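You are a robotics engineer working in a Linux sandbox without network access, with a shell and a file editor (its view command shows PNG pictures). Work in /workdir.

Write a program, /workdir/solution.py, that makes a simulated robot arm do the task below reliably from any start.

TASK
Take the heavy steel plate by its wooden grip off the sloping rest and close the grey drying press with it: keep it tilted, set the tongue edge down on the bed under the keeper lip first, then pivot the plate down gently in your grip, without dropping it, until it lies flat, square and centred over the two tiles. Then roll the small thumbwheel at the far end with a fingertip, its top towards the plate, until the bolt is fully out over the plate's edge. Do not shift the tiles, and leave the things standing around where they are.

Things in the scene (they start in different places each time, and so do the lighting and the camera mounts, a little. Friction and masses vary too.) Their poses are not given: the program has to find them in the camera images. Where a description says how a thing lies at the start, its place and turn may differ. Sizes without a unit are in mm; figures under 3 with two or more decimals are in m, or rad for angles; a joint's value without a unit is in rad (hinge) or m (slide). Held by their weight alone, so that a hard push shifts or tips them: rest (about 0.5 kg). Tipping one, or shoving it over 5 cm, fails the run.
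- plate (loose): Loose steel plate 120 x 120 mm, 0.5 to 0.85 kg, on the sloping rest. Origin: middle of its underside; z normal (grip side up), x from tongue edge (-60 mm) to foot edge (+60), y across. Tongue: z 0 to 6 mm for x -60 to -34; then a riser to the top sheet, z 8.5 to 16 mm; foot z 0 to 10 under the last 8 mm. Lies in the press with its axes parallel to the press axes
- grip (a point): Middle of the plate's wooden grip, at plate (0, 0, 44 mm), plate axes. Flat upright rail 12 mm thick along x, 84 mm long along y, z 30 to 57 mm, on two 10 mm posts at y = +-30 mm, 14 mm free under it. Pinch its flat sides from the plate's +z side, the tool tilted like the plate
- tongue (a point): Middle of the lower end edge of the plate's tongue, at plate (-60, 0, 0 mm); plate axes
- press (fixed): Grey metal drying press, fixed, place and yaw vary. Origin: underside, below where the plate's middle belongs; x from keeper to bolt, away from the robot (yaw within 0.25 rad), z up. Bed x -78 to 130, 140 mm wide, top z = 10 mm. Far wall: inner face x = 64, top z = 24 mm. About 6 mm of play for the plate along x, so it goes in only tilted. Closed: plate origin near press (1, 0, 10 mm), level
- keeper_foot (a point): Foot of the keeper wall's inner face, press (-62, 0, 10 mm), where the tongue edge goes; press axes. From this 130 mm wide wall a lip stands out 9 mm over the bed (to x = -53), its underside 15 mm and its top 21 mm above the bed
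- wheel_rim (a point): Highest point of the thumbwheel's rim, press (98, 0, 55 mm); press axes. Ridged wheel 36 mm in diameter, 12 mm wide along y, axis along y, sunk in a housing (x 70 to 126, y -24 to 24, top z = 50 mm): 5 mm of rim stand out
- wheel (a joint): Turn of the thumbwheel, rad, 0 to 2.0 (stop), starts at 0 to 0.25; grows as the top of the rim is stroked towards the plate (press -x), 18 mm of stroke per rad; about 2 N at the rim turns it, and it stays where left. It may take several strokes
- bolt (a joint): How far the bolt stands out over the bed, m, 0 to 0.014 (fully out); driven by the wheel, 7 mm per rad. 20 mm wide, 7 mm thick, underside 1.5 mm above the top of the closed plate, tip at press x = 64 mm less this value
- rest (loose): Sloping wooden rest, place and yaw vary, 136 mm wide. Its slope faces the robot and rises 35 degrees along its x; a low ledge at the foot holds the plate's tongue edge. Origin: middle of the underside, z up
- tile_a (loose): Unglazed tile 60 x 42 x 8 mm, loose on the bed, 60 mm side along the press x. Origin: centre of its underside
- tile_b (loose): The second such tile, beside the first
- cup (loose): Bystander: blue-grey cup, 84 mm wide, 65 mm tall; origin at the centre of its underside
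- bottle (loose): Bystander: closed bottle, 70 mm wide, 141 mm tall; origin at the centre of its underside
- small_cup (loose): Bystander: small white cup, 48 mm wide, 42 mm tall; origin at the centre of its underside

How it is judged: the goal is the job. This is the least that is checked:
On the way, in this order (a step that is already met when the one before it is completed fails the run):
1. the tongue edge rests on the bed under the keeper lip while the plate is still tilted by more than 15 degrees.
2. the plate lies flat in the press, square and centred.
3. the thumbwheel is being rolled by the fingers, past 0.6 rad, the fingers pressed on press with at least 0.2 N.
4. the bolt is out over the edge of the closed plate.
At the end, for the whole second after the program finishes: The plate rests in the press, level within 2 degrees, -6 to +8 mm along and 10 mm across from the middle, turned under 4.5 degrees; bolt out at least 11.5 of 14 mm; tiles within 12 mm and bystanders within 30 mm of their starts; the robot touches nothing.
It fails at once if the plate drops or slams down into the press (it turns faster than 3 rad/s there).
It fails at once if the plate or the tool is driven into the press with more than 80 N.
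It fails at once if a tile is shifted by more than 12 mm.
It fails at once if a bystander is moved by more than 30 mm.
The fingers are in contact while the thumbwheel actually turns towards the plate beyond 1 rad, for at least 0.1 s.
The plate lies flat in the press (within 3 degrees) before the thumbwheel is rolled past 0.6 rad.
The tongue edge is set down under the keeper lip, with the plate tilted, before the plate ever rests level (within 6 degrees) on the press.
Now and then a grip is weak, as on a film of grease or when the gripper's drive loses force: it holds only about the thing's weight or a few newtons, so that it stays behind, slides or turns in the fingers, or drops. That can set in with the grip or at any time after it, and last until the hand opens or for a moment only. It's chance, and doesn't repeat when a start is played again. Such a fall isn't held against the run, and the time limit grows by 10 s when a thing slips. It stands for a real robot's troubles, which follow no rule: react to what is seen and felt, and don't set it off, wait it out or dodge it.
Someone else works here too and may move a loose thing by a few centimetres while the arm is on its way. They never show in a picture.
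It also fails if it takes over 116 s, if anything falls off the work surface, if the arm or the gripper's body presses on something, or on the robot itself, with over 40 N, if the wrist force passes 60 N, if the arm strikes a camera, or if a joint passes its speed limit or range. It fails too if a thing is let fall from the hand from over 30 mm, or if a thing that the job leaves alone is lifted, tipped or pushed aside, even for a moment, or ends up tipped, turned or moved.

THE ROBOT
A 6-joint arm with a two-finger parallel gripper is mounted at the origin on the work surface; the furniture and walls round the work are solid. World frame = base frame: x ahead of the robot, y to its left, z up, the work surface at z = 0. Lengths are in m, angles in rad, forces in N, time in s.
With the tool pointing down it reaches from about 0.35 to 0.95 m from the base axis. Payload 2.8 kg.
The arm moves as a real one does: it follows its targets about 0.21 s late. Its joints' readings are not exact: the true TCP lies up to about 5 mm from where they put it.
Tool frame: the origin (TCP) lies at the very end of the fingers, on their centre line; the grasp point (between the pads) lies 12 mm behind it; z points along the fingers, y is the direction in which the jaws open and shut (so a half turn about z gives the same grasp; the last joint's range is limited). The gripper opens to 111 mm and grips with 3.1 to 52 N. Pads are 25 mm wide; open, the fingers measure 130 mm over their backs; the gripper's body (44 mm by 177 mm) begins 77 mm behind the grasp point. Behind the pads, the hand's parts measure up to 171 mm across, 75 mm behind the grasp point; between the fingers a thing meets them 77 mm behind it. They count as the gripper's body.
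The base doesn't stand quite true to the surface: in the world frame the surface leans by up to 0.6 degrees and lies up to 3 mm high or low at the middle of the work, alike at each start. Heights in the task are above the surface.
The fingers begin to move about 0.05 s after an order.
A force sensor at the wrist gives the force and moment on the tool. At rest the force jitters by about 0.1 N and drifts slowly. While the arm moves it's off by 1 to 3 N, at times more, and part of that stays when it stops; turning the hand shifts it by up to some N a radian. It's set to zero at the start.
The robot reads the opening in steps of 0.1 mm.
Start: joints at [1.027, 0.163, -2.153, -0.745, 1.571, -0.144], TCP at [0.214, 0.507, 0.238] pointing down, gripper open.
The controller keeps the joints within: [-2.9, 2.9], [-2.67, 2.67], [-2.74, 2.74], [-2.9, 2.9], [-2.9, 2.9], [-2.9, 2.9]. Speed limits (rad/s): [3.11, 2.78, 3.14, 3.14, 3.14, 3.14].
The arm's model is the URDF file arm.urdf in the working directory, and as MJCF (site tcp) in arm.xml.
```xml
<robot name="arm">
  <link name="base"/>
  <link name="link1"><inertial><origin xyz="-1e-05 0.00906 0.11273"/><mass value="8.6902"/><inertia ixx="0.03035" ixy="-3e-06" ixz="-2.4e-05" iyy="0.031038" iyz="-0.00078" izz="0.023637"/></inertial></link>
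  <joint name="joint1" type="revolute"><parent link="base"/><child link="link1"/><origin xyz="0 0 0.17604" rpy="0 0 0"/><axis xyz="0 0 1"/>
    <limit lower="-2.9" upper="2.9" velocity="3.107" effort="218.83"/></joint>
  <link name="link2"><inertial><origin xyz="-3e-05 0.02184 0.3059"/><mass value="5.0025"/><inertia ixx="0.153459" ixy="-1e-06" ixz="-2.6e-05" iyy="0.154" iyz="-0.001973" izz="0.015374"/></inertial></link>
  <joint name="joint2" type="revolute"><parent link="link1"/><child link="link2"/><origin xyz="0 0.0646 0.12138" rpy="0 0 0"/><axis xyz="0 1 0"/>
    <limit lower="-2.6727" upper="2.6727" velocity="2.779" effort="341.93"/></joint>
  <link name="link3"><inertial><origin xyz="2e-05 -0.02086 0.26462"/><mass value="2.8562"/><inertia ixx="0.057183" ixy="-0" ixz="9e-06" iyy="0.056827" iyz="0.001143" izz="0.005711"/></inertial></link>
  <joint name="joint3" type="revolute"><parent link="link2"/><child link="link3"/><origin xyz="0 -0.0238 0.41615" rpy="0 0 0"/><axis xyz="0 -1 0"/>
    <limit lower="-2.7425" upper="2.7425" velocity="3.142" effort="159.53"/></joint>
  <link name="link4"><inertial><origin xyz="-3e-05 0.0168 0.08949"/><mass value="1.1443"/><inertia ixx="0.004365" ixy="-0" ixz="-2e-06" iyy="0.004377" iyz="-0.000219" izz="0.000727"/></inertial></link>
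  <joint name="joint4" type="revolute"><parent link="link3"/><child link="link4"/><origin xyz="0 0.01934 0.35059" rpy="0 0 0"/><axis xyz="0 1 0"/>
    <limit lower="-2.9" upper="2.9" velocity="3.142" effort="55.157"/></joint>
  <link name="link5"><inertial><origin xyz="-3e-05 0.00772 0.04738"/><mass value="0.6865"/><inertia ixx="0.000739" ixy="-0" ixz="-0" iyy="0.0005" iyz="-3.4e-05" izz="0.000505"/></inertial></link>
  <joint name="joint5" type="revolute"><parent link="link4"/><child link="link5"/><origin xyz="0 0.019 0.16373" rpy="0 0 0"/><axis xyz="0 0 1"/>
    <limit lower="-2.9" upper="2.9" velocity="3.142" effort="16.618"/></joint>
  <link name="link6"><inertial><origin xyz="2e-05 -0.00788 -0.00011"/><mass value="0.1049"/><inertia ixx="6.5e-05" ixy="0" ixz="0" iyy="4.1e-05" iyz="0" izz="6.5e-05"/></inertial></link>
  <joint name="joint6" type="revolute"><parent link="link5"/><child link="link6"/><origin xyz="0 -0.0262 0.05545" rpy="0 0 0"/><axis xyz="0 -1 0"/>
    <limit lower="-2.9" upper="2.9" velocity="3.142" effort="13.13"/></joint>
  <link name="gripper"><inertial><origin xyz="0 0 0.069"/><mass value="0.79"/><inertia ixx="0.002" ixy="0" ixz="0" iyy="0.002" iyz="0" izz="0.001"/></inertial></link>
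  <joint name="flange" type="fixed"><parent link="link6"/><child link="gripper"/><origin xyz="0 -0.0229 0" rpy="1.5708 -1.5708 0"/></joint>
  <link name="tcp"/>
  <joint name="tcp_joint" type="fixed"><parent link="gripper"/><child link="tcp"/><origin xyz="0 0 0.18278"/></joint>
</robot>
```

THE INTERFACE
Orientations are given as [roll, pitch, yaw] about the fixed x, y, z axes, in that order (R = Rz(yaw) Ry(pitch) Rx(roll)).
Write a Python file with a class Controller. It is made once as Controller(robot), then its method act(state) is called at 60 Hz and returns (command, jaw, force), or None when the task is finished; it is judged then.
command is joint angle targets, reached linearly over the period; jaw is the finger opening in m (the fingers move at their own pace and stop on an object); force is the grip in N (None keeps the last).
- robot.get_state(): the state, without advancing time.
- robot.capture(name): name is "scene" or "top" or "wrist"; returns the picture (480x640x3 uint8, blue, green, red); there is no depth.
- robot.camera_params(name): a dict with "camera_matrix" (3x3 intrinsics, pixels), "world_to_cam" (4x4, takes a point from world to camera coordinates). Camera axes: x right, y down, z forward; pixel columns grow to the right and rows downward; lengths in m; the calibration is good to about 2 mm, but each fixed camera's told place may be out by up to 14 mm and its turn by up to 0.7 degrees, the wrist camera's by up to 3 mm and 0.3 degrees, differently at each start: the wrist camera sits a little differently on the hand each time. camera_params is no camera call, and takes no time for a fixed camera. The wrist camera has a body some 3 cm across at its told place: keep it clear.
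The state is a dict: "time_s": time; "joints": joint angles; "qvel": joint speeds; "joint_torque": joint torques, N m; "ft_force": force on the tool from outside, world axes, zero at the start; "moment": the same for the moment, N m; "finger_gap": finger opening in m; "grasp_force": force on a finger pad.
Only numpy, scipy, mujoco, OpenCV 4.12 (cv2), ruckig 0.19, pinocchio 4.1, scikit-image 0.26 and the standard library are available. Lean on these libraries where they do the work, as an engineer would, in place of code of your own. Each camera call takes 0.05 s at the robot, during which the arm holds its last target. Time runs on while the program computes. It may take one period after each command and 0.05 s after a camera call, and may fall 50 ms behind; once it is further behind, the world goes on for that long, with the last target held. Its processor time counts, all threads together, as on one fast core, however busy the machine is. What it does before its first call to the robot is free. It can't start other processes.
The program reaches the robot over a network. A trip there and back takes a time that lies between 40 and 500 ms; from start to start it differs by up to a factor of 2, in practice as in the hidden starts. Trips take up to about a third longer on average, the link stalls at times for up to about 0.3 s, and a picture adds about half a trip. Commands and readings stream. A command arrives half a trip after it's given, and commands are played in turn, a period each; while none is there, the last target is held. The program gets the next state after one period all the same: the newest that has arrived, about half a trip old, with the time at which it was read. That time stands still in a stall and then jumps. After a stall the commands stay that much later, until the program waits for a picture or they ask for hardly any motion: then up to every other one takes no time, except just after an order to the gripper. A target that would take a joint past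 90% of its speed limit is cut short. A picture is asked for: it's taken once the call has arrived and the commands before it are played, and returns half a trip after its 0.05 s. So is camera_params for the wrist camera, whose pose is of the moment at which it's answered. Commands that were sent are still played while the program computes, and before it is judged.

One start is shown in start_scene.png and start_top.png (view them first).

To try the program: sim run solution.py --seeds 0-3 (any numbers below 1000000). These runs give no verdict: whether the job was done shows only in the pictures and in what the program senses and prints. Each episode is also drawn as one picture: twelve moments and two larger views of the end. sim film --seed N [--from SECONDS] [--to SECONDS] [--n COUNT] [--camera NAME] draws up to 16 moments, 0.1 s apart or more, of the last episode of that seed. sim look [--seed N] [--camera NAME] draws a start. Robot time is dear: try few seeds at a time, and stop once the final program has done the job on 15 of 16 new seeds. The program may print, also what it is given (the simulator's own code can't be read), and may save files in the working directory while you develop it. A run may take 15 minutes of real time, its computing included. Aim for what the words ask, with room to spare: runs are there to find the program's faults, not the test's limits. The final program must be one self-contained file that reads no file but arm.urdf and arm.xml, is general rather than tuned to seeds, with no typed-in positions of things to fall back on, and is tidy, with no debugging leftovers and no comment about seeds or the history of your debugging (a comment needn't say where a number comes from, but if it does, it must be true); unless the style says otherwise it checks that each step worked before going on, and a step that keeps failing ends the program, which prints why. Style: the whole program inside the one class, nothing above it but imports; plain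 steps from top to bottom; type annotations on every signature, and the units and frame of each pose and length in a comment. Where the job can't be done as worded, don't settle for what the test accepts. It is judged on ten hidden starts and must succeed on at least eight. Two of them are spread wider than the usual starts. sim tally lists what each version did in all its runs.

```bash
cd /workdir; ls -la; cat arm.xml; sim --help; nproc
```

View /workdir/start_scene.png

View /workdir/start_top.png

```text
total 916
drwxr-xr-x  3 agent agent   4096 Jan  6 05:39 .
drwxr-xr-x 23 root  root    4096 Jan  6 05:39 ..
-rw-r--r--  1 agent agent   3052 Jan  1  1970 arm.urdf
-rw-r--r--  1 agent agent   2086 Jan  1  1970 arm.xml
drwxr-xr-x  2 agent agent   4096 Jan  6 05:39 pics
-rw-r--r--  1 agent agent 495921 Jan  1  1970 start_scene.png
-rw-r--r--  1 agent agent 417388 Jan  1  1970 start_top.png
<mujoco model="arm">
  <compiler angle="radian" eulerseq="XYZ"/>
  <worldbody>
    <body name="link1" pos="0 0 0.17604" euler="0 0 0">
      <joint name="joint1" axis="0 0 1" range="-2.9 2.9" armature="6.95"/>
      <inertial pos="-1e-05 0.00906 0.11273" mass="8.6902" fullinertia="0.03035 0.031038 0.023637 -3e-06 -2.4e-05 -0.00078"/>
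      <body name="link2" pos="0 0.0646 0.12138" euler="0 0 0">
        <joint name="joint2" axis="0 1 0" range="-2.6727 2.6727" armature="19"/>
        <inertial pos="-3e-05 0.02184 0.3059" mass="5.0025" fullinertia="0.153459 0.154 0.015374 -1e-06 -2.6e-05 -0.001973"/>
        <body name="link3" pos="0 -0.0238 0.41615" euler="0 0 0">
          <joint name="joint3" axis="0 -1 0" range="-2.7425 2.7425" armature="2.46"/>
          <inertial pos="2e-05 -0.02086 0.26462" mass="2.8562" fullinertia="0.057183 0.056827 0.005711 -0 9e-06 0.001143"/>
          <body name="link4" pos="0 0.01934 0.35059" euler="0 0 0">
            <joint name="joint4" axis="0 1 0" range="-2.9 2.9" armature="0.411"/>
            <inertial pos="-3e-05 0.0168 0.08949" mass="1.1443" fullinertia="0.004365 0.004377 0.000727 -0 -2e-06 -0.000219"/>
            <body name="link5" pos="0 0.019 0.16373" euler="0 0 0">
              <joint name="joint5" axis="0 0 1" range="-2.9 2.9" armature="0.114"/>
              <inertial pos="-3e-05 0.00772 0.04738" mass="0.6865" fullinertia="0.000739 0.0005 0.000505 -0 -0 -3.4e-05"/>
              <body name="link6" pos="0 -0.0262 0.05545" euler="0 0 0">
                <joint name="joint6" axis="0 -1 0" range="-2.9 2.9" armature="0.0932"/>
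                <inertial pos="2e-05 -0.00788 -0.00011" mass="0.1049" fullinertia="6.5e-05 4.1e-05 6.5e-05 0 0 0"/>
                <body name="gripper" pos="0 -0.0229 0" euler="1.5708 -1.5708 0">
                  <inertial pos="0 0 0.069" mass="0.79" diaginertia="0.002 0.002 0.001"/>
                  <site name="tcp" pos="0 0 0.18278"/>
                </body>
              </body>
            </body>
          </body>
        </body>
      </body>
    </body>
  </worldbody>
</mujoco>usage: sim [-h] {run,look,film,tally} ...

positional arguments:
  {run,look,film,tally}

options:
  -h, --help            show this help message and exit
4
```

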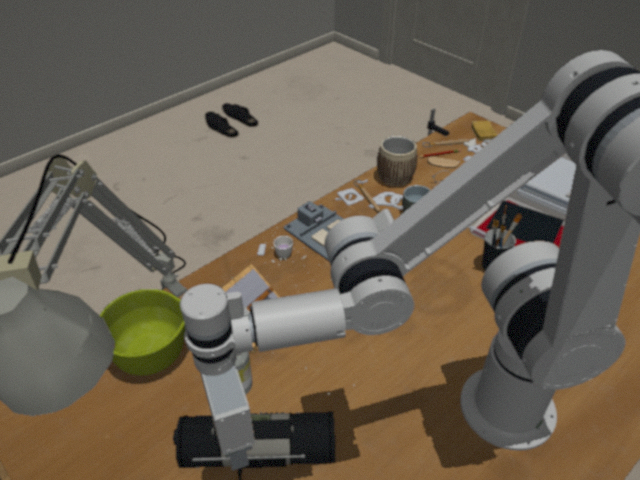

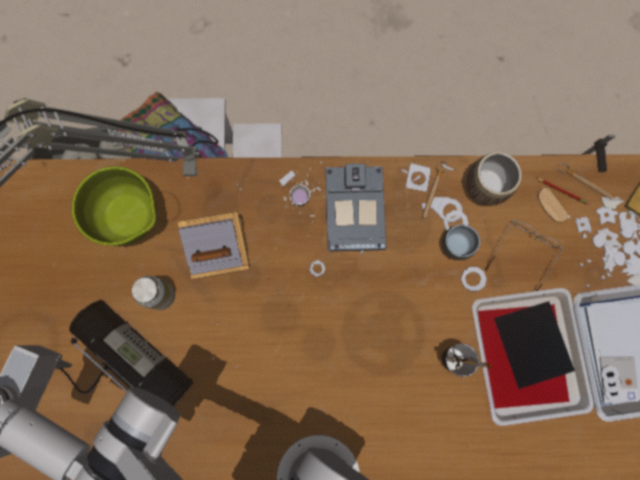

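```bash
cd /workdir; sim run -h; sim look -h; sim film -h; for s in 1 2 3 4 5 6; do sim look --seed $s --camera top; done; sim look --seed 1 --camera wrist; ls pics; python -c "import matplotlib; print('mpl')"; python -V
```

```text
usage: sim run [-h] [--seeds SEEDS] [--film] program

positional arguments:
  program

options:
  -h, --help     show this help message and exit
  --seeds SEEDS
  --film
usage: sim look [-h] [--seed SEED] [--camera CAMERA]

options:
  -h, --help       show this help message and exit
  --seed SEED
  --camera CAMERA
usage: sim film [-h] [--seed SEED] [--from START] [--to STOP] [--n N]
                [--camera CAMERA]

options:
  -h, --help       show this help message and exit
  --seed SEED
  --from START
  --to STOP
  --n N
  --camera CAMERA
picture: /workdir/pics/look_1.png
picture: /workdir/pics/look_2.png
picture: /workdir/pics/look_3.png
picture: /workdir/pics/look_4.png
picture: /workdir/pics/look_5.png
picture: /workdir/pics/look_6.png
picture: /workdir/pics/look_7.png
look_1.png
look_2.png
look_3.png
look_4.png
look_5.png
look_6.png
look_7.png
Python 3.13.15
Traceback (most recent call last):
  File "<string>", line 1, in <module>
    import matplotlib; print('mpl')
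    ^^^^^^^^^^^^^^^^^
ModuleNotFoundError: No module named 'matplotlib'
```

```bash
cd /workdir; python -c "
import cv2,numpy as np
im=[cv2.imread(f'pics/look_{i}.png') for i in range(1,7)]
print(im[0].shape)
cv2.imwrite('m.png',np.vstack([np.hstack(im[i:i+2]) for i in (0,2,4)]))"
```

View /workdir/m.png

View /workdir/pics/look_7.png

```text
(480, 640, 3)
```

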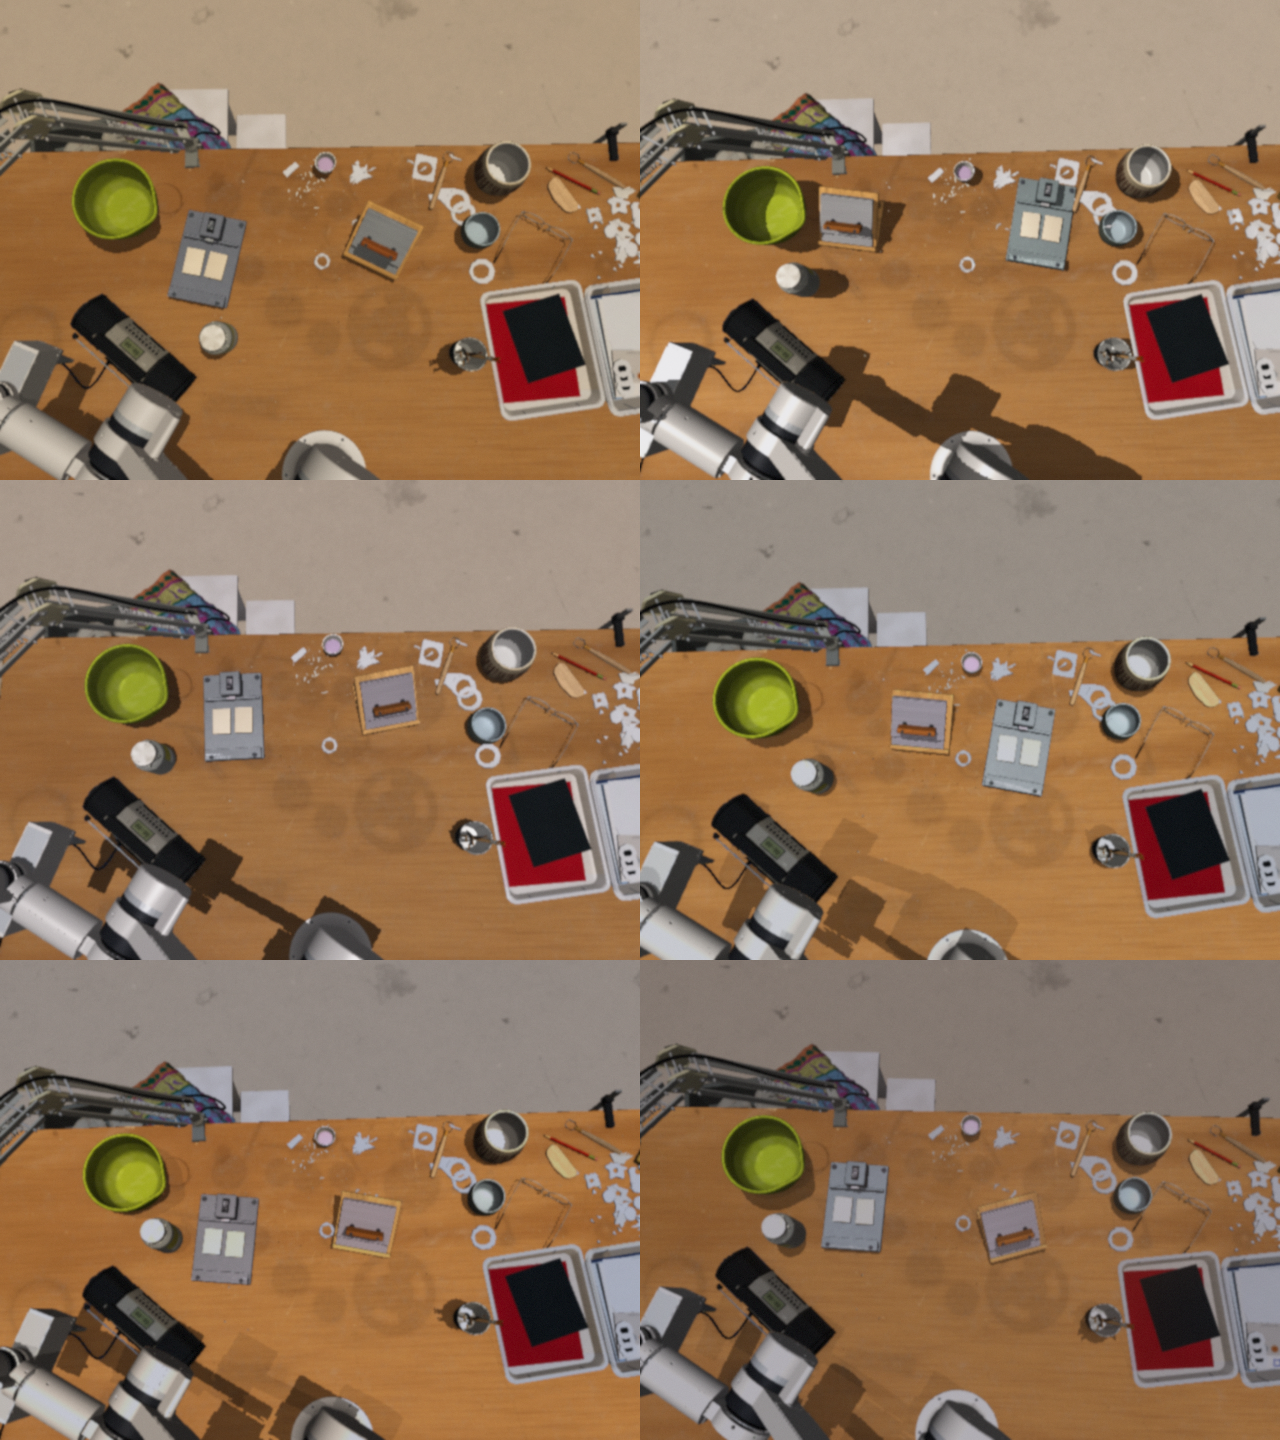

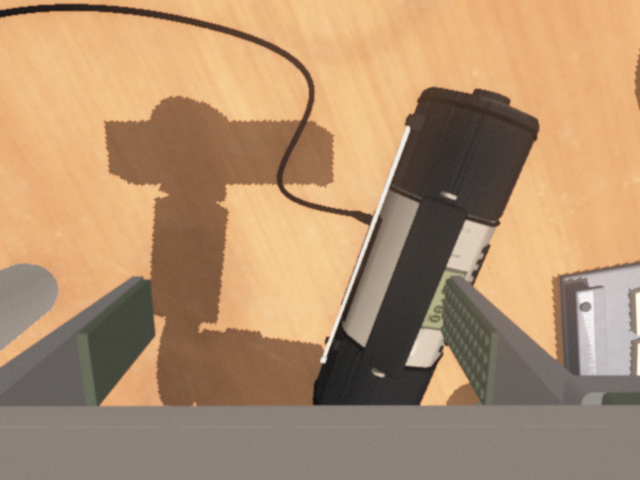

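```bash
cd /workdir; mkdir -p d; cat > probe.py <<'E'
import numpy as np, cv2, mujoco, pickle, time
class Controller:
    def __init__(s, robot):
        s.r=robot; s.n=0
        np.set_printoptions(precision=4,suppress=True)
        m=mujoco.MjModel.from_xml_path('arm.xml'); d=mujoco.MjData(m)
        st=robot.get_state(); print(st)
        d.qpos[:]=st['joints']; mujoco.mj_kinematics(m,d)
        T=np.eye(4); T[:3,:3]=d.site_xmat[0].reshape(3,3); T[:3,3]=d.site_xpos[0]; print(T)
        for c in ('scene','top','wrist'):
            p=robot.camera_params(c); print(c,p['camera_matrix'],np.linalg.inv(p['world_to_cam']),robot.get_state()['time_s'],sep='\n')
        print(np.linalg.inv(T)@np.linalg.inv(p['world_to_cam']))
        s.q=st['joints']
        robot.capture('top'); print(robot.get_state()['time_s'])
    def act(s,st):
        s.n+=1
        if s.n%6==0: print(st['time_s'],st['finger_gap'],st['ft_force'],st['grasp_force'])
        if s.n>90: return None
        return s.q,0.0,20
E
sim run probe.py --seeds 0-1
```

```text
seed 0: ran (4.33 s)
  peaks (forces smoothed over 0.04 s; joint_speed as a share of its limit): {'wrist_N': 0.02, 'joint_speed': 0.0}
  printed:
    {'time_s': 0.0, 'joints': array([ 1.0266,  0.1631, -2.1538, -0.7445,  1.5708, -0.1445]), 'qvel': array([ 0.0013, -0.0008, -0.0033, -0.0012, -0.0019, -0.0002]), 'joint_torque': array([ -0.0715, -30.0218,  22.2806,  -4.3746,  -0.0084,   0.006 ]), 'ft_force': array([0., 0., 0.]), 'moment': array([-0.0001, -0.0007,  0.0004]), 'grasp_force': 0.0, 'finger_gap': 0.11098000000000001}
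    [[ 0.3892  0.9212 -0.0008  0.2139]
     [ 0.9212 -0.3892 -0.0013  0.5062]
     [-0.0016 -0.0002 -1.      0.2379]
     [ 0.      0.      0.      1.    ]]
    scene
    [[605.6124   0.     313.049 ]
     [  0.     605.6124 238.7217]
     [  0.       0.       1.    ]]
    [[-0.7217 -0.4689  0.5092 -0.2177]
     [-0.692   0.5066 -0.5143  0.7159]
     [-0.0168 -0.7235 -0.6901  1.06  ]
     [ 0.      0.      0.      1.    ]]
    0.0
    top
    [[591.1489   0.     322.6255]
     [  0.     591.1489 235.857 ]
     [  0.       0.       1.    ]]
    [[-0.0031 -0.9827  0.1853  0.3063]
     [-1.      0.0024 -0.0041  0.0225]
     [ 0.0036 -0.1853 -0.9827  1.3806]
     [ 0.      0.      0.      1.    ]]
    0.0
    wrist
    [[449.5405   0.     322.1324]
     [  0.     449.5405 236.0035]
     [  0.       0.       1.    ]]
    [[ 0.9213 -0.3776 -0.093   0.2477]
     [-0.3889 -0.8951 -0.2179  0.5626]
     [-0.001   0.2369 -0.9715  0.4006]
     [ 0.      0.      0.      1.    ]]
    0.25
    [[ 0.0003 -0.9719 -0.2354  0.0648]
     [ 1.      0.0005 -0.0006  0.0092]
     [ 0.0007 -0.2354  0.9719 -0.1628]
     [ 0.      0.      0.      1.    ]]
    1.0167
    1.1083 0.11098000000000001 [ 0.1201 -0.0058 -0.0781] 0.0
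    1.2 0.11098000000000001 [ 0.0982  0.1455 -0.1699] 0.0
    1.3083 0.11098000000000001 [0.0068 0.1029 0.2283] 0.0
    1.4083 0.11098000000000001 [0.3618 0.1159 0.026 ] 0.0
    1.5 0.11098000000000001 [-0.1597  0.0134 -0.0694] 0.0
    1.5917 0.110112 [ 0.0669 -0.0788  0.0916] 0.0
    1.7 0.09957200000000001 [ 0.1599 -0.0934 -0.1116] 0.0
    1.8083 0.086552 [ 0.1057  0.1486 -0.0151] 0.0
    1.925 0.07229200000000001 [ 0.3327  0.1175 -0.1496] 0.0
    2.0167 0.061008 [-0.0135  0.0762  0.1545] 0.0
    2.1 0.050716000000000004 [ 0.0746 -0.0708 -0.0216] 0.0
    2.2167 0.036332 [-0.0071  0.0498 -0.0837] 0.0
    2.3167 0.024056 [ 0.1172  0.0484 -0.1666] 0.0
    2.4167 0.01178 [-0.0083 -0.0809 -0.3902] 0.0
    2.5167 0.001984 [ 0.0975  0.0607 -0.0026] 0.0
seed 1: ran (3.84 s)
  peaks (forces smoothed over 0.04 s; joint_speed as a share of its limit): {'wrist_N': 0.02, 'joint_speed': 0.0}
  printed:
    {'time_s': 0.0, 'joints': array([ 1.0266,  0.1631, -2.1538, -0.7445,  1.5708, -0.1444]), 'qvel': array([-0.0005,  0.0005, -0.0029, -0.0002,  0.0033,  0.0022]), 'joint_torque': array([ -0.0682, -30.0417,  22.2881,  -4.3724,   0.0084,   0.0141]), 'ft_force': array([0., 0., 0.]), 'moment': array([0.0084, 0.0056, 0.0032]), 'grasp_force': 0.0, 'finger_gap': 0.11098000000000001}
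    [[ 0.3892  0.9211 -0.0008  0.2138]
     [ 0.9211 -0.3892 -0.0014  0.5062]
     [-0.0016 -0.0002 -1.      0.2378]
     [ 0.      0.      0.      1.    ]]
    scene
    [[605.6124   0.     313.049 ]
     [  0.     605.6124 238.7217]
     [  0.       0.       1.    ]]
    [[-0.6878 -0.4953  0.5306 -0.1981]
     [-0.7259  0.4732 -0.4992  0.7366]
     [-0.0038 -0.7285 -0.685   1.0549]
     [ 0.      0.      0.      1.    ]]
    0.0
    top
    [[591.1489   0.     322.6255]
     [  0.     591.1489 235.857 ]
     [  0.       0.       1.    ]]
    [[-0.0188 -0.9866  0.1618  0.2961]
     [-0.9998  0.0185 -0.0032  0.0148]
     [ 0.0002 -0.1619 -0.9868  1.3698]
     [ 0.      0.      0.      1.    ]]
    0.0
    wrist
    [[449.5405   0.     322.1324]
     [  0.     449.5405 236.0035]
     [  0.       0.       1.    ]]
    [[ 0.9213 -0.3776 -0.093   0.2477]
     [-0.3889 -0.8951 -0.2179  0.5626]
     [-0.001   0.2369 -0.9715  0.4006]
     [ 0.      0.      0.      1.    ]]
    0.175
    [[ 0.0004 -0.9719 -0.2354  0.0648]
     [ 1.      0.0005 -0.0006  0.0092]
     [ 0.0007 -0.2354  0.9719 -0.1629]
     [ 0.      0.      0.      1.    ]]
    0.7083
    0.8 0.11098000000000001 [0.0878 0.0689 0.0154] 0.0
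    0.875 0.11098000000000001 [-0.1813 -0.083  -0.0058] 0.0
    1.0 0.11098000000000001 [-0.0123 -0.0334  0.2611] 0.0
    1.0917 0.11098000000000001 [-0.0283  0.1216  0.2605] 0.0
    1.1917 0.10341600000000001 [-0.1999 -0.0781 -0.1993] 0.0
    1.2917 0.09163600000000001 [-0.0212  0.2615  0.1938] 0.0
    1.3917 0.07936 [ 0.115  -0.3518  0.0039] 0.0
    1.4917 0.067084 [ 0.0072  0.2296 -0.0038] 0.0
    1.5917 0.054808 [-0.1413  0.0741  0.2672] 0.0
    1.7 0.04154 [-0.0039  0.0589  0.009 ] 0.0
    1.7917 0.030256 [-0.1696  0.0893  0.0345] 0.0
    1.8917 0.017856 [ 0.1322  0.024  -0.0685] 0.0
    2.0 0.004712 [ 0.0508 -0.104   0.0148] 0.0
    2.0917 0.0007440000000000001 [-0.0304  0.0376 -0.071 ] 0.0
    2.2 0.000496 [ 0.0303 -0.1188  0.0903] 0.0
seed 0 drawn, picture: /workdir/pics/film_2_0.png
seed 1 drawn, picture: /workdir/pics/film_2_1.png
2 run
```

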